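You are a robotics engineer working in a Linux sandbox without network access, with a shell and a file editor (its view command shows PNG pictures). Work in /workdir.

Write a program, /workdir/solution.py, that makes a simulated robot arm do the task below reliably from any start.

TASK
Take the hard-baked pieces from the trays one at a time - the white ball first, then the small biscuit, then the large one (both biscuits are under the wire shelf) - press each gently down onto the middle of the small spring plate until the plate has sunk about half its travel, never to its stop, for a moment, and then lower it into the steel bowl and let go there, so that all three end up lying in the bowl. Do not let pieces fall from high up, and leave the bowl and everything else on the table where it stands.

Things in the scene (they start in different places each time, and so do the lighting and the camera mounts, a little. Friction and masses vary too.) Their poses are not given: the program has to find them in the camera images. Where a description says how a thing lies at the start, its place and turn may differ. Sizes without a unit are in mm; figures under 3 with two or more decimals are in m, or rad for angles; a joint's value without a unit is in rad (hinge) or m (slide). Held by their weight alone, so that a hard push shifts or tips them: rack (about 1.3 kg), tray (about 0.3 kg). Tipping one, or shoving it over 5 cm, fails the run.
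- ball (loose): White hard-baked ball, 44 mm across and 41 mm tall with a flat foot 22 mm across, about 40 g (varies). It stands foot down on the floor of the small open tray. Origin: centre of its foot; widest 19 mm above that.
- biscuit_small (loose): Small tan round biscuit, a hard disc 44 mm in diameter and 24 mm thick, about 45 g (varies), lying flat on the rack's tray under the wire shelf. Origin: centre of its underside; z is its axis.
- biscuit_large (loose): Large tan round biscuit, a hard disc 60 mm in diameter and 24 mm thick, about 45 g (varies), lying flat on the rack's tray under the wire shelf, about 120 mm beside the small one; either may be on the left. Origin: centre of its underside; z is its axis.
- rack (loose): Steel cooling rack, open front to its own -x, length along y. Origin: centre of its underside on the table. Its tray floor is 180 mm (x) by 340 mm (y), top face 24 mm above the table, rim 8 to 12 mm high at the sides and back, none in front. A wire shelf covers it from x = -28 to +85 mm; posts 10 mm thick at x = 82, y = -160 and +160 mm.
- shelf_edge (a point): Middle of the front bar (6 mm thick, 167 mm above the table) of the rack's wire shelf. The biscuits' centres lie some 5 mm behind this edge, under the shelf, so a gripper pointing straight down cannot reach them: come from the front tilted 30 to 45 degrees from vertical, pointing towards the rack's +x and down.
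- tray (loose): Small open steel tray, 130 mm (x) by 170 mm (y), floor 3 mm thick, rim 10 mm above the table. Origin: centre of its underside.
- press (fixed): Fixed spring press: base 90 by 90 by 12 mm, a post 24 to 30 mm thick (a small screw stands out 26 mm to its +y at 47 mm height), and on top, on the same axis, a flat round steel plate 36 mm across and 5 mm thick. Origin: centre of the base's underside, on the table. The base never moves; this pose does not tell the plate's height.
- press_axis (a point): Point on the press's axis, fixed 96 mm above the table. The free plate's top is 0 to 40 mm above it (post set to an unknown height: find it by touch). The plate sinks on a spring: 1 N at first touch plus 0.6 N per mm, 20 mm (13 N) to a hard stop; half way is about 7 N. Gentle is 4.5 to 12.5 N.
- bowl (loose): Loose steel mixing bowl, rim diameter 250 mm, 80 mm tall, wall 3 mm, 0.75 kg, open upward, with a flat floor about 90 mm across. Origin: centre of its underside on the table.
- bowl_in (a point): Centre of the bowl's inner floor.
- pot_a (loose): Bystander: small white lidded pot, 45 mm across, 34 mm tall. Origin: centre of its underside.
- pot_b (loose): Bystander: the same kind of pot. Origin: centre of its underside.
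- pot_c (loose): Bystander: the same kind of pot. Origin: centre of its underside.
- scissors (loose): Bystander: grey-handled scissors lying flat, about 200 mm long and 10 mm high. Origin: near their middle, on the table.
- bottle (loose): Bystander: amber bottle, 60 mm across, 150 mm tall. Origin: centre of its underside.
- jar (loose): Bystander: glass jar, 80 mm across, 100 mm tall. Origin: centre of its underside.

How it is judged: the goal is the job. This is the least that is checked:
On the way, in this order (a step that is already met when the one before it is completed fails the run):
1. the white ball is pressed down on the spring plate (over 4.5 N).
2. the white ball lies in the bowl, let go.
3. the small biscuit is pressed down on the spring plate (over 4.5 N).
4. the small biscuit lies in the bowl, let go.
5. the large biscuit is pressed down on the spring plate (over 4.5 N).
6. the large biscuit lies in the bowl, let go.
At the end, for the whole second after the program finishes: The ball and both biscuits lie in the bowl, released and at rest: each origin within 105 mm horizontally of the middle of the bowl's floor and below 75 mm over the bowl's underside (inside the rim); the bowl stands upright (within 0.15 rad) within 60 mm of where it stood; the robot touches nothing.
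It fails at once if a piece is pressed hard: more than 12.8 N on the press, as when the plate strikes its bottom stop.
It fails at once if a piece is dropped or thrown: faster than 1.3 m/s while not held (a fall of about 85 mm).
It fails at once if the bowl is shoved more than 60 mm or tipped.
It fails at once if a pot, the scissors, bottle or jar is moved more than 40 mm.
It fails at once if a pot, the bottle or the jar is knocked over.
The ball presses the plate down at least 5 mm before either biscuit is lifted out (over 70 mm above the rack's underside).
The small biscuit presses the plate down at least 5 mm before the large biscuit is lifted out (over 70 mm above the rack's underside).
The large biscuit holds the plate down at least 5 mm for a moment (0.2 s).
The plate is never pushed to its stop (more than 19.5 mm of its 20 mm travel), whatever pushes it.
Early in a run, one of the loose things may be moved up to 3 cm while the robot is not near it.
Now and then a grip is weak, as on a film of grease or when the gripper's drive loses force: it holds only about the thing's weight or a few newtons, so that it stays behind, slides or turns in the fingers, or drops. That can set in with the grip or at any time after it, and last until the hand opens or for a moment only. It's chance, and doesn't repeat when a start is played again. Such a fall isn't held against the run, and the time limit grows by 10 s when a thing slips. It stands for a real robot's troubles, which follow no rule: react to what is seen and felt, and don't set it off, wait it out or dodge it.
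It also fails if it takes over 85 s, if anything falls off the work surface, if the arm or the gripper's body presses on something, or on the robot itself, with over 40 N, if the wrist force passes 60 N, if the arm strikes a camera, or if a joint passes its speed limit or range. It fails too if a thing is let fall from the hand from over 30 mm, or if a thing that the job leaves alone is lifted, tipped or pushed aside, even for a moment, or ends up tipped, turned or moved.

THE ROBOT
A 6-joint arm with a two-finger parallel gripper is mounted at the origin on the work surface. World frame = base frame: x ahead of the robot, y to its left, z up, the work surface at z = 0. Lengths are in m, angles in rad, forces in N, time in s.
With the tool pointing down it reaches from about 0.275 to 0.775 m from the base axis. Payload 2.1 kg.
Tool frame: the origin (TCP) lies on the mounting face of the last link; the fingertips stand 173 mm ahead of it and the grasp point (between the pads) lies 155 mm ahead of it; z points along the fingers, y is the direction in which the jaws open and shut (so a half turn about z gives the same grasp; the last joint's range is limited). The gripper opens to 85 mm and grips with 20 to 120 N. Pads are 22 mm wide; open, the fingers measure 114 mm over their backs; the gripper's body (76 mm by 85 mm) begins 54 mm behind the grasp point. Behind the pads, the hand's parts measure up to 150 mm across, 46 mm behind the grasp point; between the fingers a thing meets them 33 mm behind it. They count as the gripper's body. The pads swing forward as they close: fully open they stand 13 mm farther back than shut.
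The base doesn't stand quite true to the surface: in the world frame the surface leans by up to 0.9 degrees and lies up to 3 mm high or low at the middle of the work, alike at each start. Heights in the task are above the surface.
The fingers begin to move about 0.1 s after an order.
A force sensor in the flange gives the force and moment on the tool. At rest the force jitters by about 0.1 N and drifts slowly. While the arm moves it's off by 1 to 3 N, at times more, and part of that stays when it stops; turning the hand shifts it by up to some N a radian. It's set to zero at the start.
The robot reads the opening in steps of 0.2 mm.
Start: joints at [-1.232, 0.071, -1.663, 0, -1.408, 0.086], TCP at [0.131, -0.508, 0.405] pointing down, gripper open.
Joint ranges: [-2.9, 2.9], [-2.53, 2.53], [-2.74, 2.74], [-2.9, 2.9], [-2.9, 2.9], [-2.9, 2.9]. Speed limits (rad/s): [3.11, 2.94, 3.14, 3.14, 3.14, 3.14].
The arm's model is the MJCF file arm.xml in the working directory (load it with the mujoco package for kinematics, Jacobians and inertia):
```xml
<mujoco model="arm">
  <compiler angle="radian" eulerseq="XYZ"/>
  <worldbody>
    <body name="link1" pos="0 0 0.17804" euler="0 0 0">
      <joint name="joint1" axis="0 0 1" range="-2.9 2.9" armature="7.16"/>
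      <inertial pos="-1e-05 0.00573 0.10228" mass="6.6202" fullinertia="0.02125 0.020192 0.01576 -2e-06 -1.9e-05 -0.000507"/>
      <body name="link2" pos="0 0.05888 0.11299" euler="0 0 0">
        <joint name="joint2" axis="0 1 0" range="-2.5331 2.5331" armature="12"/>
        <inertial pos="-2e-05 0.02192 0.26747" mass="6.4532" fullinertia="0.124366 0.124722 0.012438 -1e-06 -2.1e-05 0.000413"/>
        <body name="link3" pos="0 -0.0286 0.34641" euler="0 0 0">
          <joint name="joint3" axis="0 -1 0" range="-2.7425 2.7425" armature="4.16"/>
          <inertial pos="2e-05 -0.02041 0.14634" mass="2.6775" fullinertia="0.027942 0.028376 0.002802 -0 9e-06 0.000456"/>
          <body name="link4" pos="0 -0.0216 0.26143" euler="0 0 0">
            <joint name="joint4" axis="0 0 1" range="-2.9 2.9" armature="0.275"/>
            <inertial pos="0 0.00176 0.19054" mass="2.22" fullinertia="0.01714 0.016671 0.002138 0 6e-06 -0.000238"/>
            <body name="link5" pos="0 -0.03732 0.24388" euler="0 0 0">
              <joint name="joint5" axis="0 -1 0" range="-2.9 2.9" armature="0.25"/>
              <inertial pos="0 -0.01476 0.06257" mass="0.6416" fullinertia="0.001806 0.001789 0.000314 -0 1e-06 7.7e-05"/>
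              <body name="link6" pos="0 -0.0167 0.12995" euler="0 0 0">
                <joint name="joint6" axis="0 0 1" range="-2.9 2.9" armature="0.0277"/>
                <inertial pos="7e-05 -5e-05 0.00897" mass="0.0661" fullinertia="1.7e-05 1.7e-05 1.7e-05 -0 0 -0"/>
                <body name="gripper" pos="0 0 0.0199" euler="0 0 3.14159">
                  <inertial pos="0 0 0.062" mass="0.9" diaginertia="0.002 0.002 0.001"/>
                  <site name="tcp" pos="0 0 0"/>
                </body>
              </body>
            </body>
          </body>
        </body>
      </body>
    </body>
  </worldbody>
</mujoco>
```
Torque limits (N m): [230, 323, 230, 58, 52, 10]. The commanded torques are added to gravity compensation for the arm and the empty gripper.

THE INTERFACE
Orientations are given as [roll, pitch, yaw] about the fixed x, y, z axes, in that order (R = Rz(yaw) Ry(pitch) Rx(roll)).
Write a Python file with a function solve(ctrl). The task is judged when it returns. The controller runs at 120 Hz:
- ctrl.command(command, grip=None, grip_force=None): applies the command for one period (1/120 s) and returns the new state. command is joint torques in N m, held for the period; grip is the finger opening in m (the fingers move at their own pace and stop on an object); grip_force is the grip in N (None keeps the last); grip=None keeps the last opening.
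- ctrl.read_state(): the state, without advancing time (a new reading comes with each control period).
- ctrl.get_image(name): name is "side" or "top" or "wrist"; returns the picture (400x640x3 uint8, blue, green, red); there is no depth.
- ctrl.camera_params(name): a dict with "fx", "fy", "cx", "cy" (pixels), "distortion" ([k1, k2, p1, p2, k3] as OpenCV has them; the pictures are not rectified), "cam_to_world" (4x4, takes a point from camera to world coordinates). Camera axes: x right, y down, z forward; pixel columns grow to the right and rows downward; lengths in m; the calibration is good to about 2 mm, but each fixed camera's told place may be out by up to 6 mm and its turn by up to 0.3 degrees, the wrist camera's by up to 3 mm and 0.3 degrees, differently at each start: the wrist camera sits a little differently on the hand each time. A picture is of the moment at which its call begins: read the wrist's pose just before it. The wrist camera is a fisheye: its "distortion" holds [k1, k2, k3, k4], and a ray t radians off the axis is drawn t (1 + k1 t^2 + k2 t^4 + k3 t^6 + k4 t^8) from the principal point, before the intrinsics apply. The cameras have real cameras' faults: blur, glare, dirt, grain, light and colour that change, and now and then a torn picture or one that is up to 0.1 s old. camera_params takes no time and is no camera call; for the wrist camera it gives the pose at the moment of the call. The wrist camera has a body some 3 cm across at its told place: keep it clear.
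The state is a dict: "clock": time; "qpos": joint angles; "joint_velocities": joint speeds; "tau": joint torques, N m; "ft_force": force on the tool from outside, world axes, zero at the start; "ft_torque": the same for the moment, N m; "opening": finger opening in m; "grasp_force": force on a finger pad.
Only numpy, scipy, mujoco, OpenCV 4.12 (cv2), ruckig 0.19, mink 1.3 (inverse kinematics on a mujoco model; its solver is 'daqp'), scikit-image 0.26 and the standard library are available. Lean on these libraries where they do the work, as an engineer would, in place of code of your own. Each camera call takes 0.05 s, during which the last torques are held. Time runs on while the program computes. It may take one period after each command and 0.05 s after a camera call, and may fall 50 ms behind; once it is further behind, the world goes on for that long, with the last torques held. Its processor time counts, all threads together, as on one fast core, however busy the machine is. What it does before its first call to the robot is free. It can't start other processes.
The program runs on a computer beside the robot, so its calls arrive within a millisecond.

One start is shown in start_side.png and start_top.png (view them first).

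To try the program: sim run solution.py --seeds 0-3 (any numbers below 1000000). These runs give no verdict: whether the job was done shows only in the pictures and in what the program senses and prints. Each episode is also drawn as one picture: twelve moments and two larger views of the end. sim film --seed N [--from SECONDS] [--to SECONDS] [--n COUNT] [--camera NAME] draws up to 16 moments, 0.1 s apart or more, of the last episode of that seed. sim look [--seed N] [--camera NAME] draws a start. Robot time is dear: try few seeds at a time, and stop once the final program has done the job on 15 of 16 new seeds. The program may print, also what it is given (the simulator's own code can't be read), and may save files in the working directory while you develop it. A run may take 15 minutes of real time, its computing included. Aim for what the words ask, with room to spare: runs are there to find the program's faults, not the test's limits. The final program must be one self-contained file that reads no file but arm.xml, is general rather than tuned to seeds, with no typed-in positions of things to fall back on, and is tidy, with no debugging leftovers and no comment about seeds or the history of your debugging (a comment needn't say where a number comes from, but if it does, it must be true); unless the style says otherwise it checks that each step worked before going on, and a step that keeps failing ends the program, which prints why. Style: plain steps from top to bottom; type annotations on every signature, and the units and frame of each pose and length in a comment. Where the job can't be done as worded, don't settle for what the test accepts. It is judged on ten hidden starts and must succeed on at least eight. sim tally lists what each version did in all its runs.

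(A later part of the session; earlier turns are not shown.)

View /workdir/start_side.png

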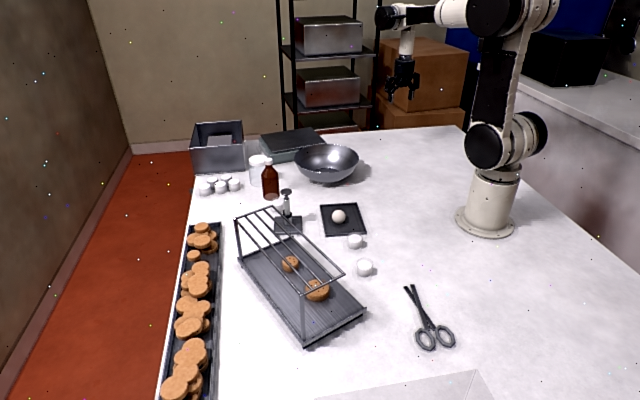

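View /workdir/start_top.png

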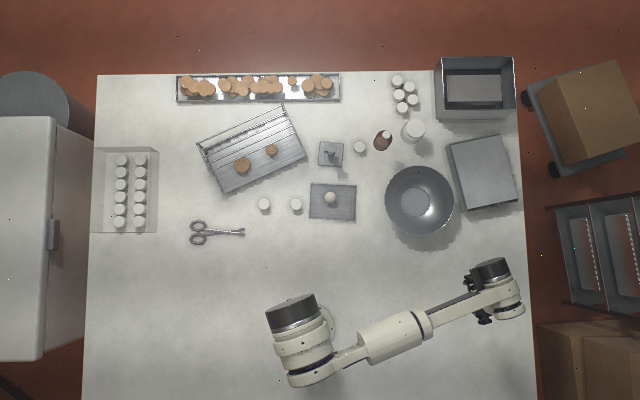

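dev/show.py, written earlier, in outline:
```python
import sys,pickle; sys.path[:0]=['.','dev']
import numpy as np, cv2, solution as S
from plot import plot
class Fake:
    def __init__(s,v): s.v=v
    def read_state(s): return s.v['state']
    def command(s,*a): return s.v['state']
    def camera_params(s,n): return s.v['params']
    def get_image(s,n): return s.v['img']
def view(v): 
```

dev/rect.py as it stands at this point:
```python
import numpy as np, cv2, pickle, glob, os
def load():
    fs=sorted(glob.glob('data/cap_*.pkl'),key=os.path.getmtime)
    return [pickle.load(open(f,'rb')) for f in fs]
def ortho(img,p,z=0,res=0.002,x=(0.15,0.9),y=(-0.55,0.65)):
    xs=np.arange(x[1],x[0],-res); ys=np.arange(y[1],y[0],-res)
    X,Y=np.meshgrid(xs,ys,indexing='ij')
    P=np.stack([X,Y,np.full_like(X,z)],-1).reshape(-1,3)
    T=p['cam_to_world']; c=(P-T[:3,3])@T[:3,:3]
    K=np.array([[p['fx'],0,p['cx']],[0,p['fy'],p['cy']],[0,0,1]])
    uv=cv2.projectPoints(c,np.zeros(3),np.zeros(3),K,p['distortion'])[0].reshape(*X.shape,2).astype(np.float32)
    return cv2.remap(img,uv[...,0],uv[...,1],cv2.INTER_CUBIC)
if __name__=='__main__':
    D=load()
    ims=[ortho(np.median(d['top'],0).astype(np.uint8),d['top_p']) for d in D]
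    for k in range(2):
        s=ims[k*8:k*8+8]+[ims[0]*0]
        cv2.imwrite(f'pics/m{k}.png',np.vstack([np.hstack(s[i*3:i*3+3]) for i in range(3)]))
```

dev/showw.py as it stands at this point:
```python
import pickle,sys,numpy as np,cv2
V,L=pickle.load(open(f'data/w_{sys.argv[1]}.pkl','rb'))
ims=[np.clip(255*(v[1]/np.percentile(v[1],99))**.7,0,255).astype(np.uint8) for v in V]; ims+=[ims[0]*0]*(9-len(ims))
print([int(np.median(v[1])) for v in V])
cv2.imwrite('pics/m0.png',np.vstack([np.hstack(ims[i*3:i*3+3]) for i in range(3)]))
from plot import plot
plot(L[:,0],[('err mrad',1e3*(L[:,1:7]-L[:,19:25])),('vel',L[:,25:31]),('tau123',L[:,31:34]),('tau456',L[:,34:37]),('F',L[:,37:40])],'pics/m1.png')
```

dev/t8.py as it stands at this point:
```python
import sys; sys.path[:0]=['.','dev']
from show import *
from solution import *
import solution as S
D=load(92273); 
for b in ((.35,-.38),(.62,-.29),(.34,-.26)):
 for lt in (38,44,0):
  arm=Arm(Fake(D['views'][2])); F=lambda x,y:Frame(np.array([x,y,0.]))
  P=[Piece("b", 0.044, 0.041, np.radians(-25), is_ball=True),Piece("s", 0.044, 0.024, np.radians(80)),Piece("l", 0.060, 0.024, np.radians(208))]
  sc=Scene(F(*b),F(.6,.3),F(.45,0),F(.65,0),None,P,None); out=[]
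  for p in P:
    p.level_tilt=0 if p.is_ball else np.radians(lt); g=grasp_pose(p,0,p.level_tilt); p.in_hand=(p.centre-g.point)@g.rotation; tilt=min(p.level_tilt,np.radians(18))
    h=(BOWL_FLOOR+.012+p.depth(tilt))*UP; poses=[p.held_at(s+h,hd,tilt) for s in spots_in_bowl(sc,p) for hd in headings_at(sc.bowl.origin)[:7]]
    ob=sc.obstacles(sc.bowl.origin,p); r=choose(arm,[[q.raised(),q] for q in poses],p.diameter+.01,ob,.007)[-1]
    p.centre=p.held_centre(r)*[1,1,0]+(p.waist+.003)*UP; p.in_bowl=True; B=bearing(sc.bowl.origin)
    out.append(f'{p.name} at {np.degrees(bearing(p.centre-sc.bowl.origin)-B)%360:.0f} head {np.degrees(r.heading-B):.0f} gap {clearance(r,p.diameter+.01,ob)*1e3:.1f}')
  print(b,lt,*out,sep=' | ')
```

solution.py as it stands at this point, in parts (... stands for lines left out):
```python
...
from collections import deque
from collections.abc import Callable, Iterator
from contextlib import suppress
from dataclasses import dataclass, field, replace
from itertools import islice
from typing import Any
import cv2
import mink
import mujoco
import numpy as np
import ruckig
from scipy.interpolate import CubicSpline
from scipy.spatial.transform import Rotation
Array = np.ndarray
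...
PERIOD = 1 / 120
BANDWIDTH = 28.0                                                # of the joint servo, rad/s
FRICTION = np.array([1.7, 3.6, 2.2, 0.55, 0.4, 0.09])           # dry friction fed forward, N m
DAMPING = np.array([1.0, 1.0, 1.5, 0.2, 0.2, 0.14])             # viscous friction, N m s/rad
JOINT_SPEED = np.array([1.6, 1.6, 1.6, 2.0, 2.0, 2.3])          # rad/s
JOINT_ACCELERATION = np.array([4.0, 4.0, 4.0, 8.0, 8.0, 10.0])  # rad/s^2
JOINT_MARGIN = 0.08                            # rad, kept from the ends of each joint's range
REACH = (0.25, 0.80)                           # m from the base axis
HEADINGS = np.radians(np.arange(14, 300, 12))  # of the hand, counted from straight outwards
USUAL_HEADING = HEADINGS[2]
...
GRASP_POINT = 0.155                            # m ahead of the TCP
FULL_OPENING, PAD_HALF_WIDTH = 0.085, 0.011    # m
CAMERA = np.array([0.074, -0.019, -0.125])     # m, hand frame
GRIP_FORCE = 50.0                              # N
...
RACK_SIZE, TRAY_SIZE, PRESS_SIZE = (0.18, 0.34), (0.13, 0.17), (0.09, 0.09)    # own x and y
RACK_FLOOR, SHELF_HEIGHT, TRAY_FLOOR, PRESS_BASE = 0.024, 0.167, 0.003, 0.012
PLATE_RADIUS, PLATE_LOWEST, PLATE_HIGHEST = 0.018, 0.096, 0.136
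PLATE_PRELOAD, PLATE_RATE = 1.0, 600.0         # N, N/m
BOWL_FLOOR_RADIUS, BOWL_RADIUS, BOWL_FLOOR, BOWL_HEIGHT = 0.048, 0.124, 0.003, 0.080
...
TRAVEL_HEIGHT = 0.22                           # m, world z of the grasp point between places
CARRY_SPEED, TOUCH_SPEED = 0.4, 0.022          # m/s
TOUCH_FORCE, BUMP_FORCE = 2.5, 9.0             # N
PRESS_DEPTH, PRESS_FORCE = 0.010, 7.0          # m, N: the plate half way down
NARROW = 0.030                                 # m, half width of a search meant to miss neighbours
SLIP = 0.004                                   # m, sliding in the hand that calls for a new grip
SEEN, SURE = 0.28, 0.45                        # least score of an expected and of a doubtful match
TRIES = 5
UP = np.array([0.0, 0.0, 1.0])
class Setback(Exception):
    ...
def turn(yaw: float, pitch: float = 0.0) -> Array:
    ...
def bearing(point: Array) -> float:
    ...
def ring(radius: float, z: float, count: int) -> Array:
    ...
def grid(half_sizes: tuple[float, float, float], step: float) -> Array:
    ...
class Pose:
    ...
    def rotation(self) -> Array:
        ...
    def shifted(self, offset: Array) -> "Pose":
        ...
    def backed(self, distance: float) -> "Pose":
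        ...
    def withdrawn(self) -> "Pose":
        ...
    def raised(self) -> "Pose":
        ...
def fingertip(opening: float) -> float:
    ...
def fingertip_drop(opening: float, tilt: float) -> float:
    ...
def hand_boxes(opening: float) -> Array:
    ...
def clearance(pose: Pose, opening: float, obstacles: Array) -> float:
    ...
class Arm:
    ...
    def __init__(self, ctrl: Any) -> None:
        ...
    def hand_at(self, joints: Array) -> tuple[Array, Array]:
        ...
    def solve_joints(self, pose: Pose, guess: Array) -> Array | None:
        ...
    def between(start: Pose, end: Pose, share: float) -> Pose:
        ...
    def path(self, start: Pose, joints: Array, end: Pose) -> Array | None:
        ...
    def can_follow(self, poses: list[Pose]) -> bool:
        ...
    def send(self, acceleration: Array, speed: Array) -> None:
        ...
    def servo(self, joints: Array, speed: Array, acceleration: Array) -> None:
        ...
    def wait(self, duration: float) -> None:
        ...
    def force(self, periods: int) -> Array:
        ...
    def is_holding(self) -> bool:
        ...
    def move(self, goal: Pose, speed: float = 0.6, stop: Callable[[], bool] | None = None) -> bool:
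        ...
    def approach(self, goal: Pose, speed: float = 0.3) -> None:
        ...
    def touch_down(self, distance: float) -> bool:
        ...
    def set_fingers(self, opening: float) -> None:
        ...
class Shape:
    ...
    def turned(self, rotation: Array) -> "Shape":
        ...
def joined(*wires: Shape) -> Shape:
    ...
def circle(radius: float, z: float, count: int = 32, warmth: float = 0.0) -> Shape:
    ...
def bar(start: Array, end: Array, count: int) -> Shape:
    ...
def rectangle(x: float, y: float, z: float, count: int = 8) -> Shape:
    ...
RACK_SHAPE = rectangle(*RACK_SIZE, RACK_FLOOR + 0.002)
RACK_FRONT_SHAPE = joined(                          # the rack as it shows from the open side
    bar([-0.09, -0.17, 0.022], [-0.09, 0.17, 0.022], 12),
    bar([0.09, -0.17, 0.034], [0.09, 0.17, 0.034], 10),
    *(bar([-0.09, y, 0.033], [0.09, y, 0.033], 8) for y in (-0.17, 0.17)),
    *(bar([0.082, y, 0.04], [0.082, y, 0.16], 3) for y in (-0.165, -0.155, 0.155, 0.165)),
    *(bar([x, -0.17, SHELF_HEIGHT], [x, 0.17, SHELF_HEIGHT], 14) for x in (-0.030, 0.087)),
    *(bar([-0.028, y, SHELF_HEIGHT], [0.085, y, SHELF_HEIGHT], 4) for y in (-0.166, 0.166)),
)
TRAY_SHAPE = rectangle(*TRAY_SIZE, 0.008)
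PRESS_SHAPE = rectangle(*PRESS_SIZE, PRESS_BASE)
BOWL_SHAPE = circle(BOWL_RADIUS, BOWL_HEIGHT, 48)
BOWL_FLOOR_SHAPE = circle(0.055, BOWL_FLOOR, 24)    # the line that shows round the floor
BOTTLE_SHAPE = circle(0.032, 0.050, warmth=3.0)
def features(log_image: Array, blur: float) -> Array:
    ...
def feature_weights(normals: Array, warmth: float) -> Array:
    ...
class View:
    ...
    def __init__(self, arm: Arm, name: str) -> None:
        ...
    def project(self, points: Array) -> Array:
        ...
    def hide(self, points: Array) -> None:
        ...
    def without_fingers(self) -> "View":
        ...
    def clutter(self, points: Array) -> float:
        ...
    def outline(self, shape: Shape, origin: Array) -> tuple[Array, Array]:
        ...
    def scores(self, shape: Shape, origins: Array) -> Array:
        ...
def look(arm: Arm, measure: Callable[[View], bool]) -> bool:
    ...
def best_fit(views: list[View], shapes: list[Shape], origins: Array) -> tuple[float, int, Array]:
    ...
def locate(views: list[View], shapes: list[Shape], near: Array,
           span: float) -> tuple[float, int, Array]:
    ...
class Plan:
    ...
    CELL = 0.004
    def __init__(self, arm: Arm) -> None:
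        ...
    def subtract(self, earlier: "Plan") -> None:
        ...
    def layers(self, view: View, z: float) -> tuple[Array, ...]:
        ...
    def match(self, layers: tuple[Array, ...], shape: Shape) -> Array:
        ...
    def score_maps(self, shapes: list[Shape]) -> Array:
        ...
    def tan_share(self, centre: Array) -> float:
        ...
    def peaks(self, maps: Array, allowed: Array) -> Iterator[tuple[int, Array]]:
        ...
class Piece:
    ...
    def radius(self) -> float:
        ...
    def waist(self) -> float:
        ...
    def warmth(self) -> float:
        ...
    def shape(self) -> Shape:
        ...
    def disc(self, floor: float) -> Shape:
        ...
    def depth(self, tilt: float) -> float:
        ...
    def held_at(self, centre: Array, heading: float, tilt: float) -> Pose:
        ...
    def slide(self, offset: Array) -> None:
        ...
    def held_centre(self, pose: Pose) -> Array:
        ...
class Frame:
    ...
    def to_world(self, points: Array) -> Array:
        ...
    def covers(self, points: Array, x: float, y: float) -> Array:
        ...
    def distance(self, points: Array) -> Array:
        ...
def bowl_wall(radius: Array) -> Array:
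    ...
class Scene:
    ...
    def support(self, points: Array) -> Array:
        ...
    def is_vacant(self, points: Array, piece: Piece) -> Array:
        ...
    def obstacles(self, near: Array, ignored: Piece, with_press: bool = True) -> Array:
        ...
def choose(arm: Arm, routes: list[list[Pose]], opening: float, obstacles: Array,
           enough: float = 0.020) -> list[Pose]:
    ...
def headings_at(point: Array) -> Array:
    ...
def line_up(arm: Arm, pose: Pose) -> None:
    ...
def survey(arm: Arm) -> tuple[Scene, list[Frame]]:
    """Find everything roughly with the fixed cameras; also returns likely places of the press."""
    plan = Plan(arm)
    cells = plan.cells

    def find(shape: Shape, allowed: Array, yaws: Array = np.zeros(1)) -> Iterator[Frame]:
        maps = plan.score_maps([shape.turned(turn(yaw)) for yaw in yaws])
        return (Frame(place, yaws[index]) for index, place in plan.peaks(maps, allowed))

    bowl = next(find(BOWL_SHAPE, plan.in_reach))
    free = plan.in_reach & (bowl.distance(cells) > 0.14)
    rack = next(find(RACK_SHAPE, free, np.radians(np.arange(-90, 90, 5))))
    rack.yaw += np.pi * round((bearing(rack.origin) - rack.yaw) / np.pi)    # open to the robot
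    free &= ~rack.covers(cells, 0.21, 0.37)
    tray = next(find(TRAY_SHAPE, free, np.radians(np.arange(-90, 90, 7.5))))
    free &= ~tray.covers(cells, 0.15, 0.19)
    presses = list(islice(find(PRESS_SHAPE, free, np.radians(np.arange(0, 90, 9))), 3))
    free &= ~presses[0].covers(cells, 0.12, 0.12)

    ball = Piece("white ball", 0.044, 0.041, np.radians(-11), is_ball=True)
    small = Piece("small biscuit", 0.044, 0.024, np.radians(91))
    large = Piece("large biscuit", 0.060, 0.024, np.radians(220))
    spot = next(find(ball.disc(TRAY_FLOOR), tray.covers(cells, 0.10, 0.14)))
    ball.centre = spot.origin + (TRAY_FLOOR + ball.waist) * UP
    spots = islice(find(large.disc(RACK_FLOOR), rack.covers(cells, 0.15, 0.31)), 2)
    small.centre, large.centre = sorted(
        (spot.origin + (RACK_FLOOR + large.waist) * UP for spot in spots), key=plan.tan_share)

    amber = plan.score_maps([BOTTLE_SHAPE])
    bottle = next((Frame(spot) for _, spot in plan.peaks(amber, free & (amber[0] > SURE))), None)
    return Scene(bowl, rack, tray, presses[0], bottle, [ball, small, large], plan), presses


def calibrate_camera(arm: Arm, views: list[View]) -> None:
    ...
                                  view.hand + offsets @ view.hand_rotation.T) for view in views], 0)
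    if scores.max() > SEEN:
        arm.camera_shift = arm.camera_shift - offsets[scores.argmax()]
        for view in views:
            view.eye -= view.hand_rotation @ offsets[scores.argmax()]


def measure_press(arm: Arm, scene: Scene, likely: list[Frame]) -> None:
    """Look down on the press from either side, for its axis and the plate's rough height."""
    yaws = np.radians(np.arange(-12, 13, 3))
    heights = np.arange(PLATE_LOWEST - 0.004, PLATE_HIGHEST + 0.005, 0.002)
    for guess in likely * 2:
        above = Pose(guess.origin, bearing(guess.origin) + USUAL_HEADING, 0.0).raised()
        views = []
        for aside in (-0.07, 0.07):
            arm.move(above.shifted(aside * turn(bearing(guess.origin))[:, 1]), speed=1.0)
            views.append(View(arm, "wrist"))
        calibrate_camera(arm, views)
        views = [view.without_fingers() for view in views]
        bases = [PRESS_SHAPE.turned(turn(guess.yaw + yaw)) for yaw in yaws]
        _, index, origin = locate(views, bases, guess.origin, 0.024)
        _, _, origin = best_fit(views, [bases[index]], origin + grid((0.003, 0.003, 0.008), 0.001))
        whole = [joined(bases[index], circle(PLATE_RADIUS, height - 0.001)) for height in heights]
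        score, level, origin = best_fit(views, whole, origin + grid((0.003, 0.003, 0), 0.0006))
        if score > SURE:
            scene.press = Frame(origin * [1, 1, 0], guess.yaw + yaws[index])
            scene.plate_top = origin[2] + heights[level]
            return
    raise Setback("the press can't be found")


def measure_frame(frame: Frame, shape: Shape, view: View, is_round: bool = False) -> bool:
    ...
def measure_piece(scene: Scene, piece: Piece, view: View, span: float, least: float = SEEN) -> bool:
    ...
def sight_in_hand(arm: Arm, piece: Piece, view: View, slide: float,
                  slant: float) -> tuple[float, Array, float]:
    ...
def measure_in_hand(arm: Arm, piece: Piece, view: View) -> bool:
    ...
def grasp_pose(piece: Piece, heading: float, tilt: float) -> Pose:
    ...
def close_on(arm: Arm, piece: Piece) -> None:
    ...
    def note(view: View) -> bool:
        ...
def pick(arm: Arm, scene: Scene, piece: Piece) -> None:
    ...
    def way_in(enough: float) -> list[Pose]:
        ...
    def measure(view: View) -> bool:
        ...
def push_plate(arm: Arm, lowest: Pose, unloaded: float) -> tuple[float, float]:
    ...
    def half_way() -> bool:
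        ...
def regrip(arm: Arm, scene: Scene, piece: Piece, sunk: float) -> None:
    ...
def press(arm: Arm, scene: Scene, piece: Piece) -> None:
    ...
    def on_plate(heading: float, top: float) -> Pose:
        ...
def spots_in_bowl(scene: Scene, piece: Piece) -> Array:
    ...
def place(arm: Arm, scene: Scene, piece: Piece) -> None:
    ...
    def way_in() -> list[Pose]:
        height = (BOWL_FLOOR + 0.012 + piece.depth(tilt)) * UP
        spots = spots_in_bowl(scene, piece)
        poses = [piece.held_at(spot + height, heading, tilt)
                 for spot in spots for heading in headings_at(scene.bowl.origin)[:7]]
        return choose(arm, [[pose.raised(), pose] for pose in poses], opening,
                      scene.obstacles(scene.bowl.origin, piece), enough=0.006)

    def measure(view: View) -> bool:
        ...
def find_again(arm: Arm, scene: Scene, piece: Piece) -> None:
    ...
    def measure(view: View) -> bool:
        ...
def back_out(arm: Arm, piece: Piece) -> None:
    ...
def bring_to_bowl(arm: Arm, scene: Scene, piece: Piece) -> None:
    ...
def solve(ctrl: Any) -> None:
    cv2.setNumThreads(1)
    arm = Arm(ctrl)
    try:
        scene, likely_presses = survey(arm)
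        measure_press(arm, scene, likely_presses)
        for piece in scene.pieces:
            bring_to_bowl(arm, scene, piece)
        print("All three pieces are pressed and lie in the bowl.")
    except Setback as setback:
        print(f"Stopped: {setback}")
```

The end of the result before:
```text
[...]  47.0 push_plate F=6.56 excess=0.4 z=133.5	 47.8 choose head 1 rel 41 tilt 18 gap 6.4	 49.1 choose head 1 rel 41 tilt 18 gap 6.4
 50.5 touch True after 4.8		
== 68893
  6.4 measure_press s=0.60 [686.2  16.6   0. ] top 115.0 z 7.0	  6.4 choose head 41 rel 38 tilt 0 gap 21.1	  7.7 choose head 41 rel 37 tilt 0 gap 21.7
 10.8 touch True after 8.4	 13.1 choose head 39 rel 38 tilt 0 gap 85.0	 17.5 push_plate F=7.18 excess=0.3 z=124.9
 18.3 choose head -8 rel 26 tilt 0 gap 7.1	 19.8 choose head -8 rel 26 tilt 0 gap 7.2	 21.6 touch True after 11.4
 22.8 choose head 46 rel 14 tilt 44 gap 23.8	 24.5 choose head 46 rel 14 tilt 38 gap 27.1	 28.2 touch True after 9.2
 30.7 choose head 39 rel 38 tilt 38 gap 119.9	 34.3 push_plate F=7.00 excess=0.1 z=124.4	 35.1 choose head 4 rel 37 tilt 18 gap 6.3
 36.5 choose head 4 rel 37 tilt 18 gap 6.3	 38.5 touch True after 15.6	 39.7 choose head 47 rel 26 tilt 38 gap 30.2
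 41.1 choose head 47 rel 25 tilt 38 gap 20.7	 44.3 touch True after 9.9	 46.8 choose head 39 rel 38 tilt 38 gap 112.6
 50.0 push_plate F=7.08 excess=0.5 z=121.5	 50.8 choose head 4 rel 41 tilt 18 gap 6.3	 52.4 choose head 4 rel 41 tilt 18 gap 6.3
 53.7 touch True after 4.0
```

```bash
cd /workdir; sed -i 's/headings_at(scene.bowl.origin)\[:7\]/headings_at(scene.bowl.origin)[:9]/; s/scene.obstacles(scene.bowl.origin, piece), enough=0.006)/scene.obstacles(scene.bowl.origin, piece), 0.006 if piece.is_ball else 0.010)/; s/radians(-11)/radians(0)/; s/radians(91)/radians(103)/; s/radians(220)/radians(231)/' solution.py
sed -i 's/\[:7\]/[:9]/; s/ob,.007)/ob,.006 if p.is_ball else .01)/; s/radians(-25)/radians(0)/; s/radians(80)/radians(103)/; s/radians(208)/radians(231)/' dev/t8.py; python dev/t8.py
cat > dev/t10.py <<'E'
import sys; sys.path[:0]=['.','dev']
from show import *
np.set_printoptions(precision=3,suppress=True)
from rect import ortho
ims=[]
for k in (91554,68893):
    D=load(k)
    for f in D['fits']:
        if f['by']=='measure_press': print(k,f['views'],round(f['score'],2),f['origin'])
    ims.append(np.hstack([ortho(D['views'][i]['img'],D['views'][i]['params'],z=.012) for i in(0,1)]+[D['views'][3]['img'][:375]]))
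cv2.imwrite('pics/m0.png',np.vstack(ims))
E
python dev/t10.py
```

View /workdir/pics/m0.png

```text
(0.35, -0.38) | 38 | b at 360 head 26 gap 6.8 | s at 103 head 98 gap 10.0 | l at 231 head 38 gap 13.6
(0.35, -0.38) | 44 | b at 360 head 26 gap 6.8 | s at 103 head 98 gap 11.4 | l at 231 head 38 gap 15.6
(0.35, -0.38) | 0 | b at 360 head 26 gap 6.8 | s at 118 head 110 gap 8.2 | l at 231 head 50 gap 6.8
(0.62, -0.29) | 38 | b at 0 head 26 gap 6.8 | s at 103 head 98 gap 10.0 | l at 231 head 38 gap 13.5
(0.62, -0.29) | 44 | b at 0 head 26 gap 6.8 | s at 103 head 98 gap 11.4 | l at 231 head 38 gap 15.5
(0.62, -0.29) | 0 | b at 0 head 26 gap 6.8 | s at 118 head 110 gap 8.1 | l at 231 head 50 gap 6.8
(0.34, -0.26) | 38 | b at 0 head 26 gap 7.3 | s at 103 head 98 gap 10.0 | l at 231 head 38 gap 13.6
(0.34, -0.26) | 44 | b at 0 head 26 gap 7.3 | s at 103 head 98 gap 11.4 | l at 231 head 38 gap 15.3
(0.34, -0.26) | 0 | b at 0 head 26 gap 7.3 | s at 103 head 110 gap 8.2 | l at 231 head 50 gap 6.5
91554 [2, 3] 0.34 [0.417 0.382 0.   ]
91554 [2, 3] 0.35 [0.417 0.383 0.   ]
91554 [2, 3] 0.35 [ 0.417  0.384 -0.004]
91554 [2, 3] 0.21 [ 0.419  0.382 -0.004]
91554 [4, 5] 0.76 [ 0.61  -0.172  0.   ]
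91554 [4, 5] 0.77 [ 0.609 -0.173  0.   ]
91554 [4, 5] 0.78 [ 0.608 -0.173  0.004]
91554 [4, 5] 0.6 [ 0.611 -0.173  0.004]
68893 [2, 3] 0.32 [0.362 0.393 0.   ]
68893 [2, 3] 0.33 [0.362 0.392 0.   ]
68893 [2, 3] 0.35 [ 0.362  0.394 -0.007]
68893 [2, 3] 0.21 [ 0.365  0.391 -0.007]
68893 [4, 5] 0.7 [0.685 0.016 0.   ]
68893 [4, 5] 0.71 [0.686 0.016 0.   ]
68893 [4, 5] 0.73 [0.686 0.016 0.007]
68893 [4, 5] 0.6 [0.686 0.017 0.007]
```

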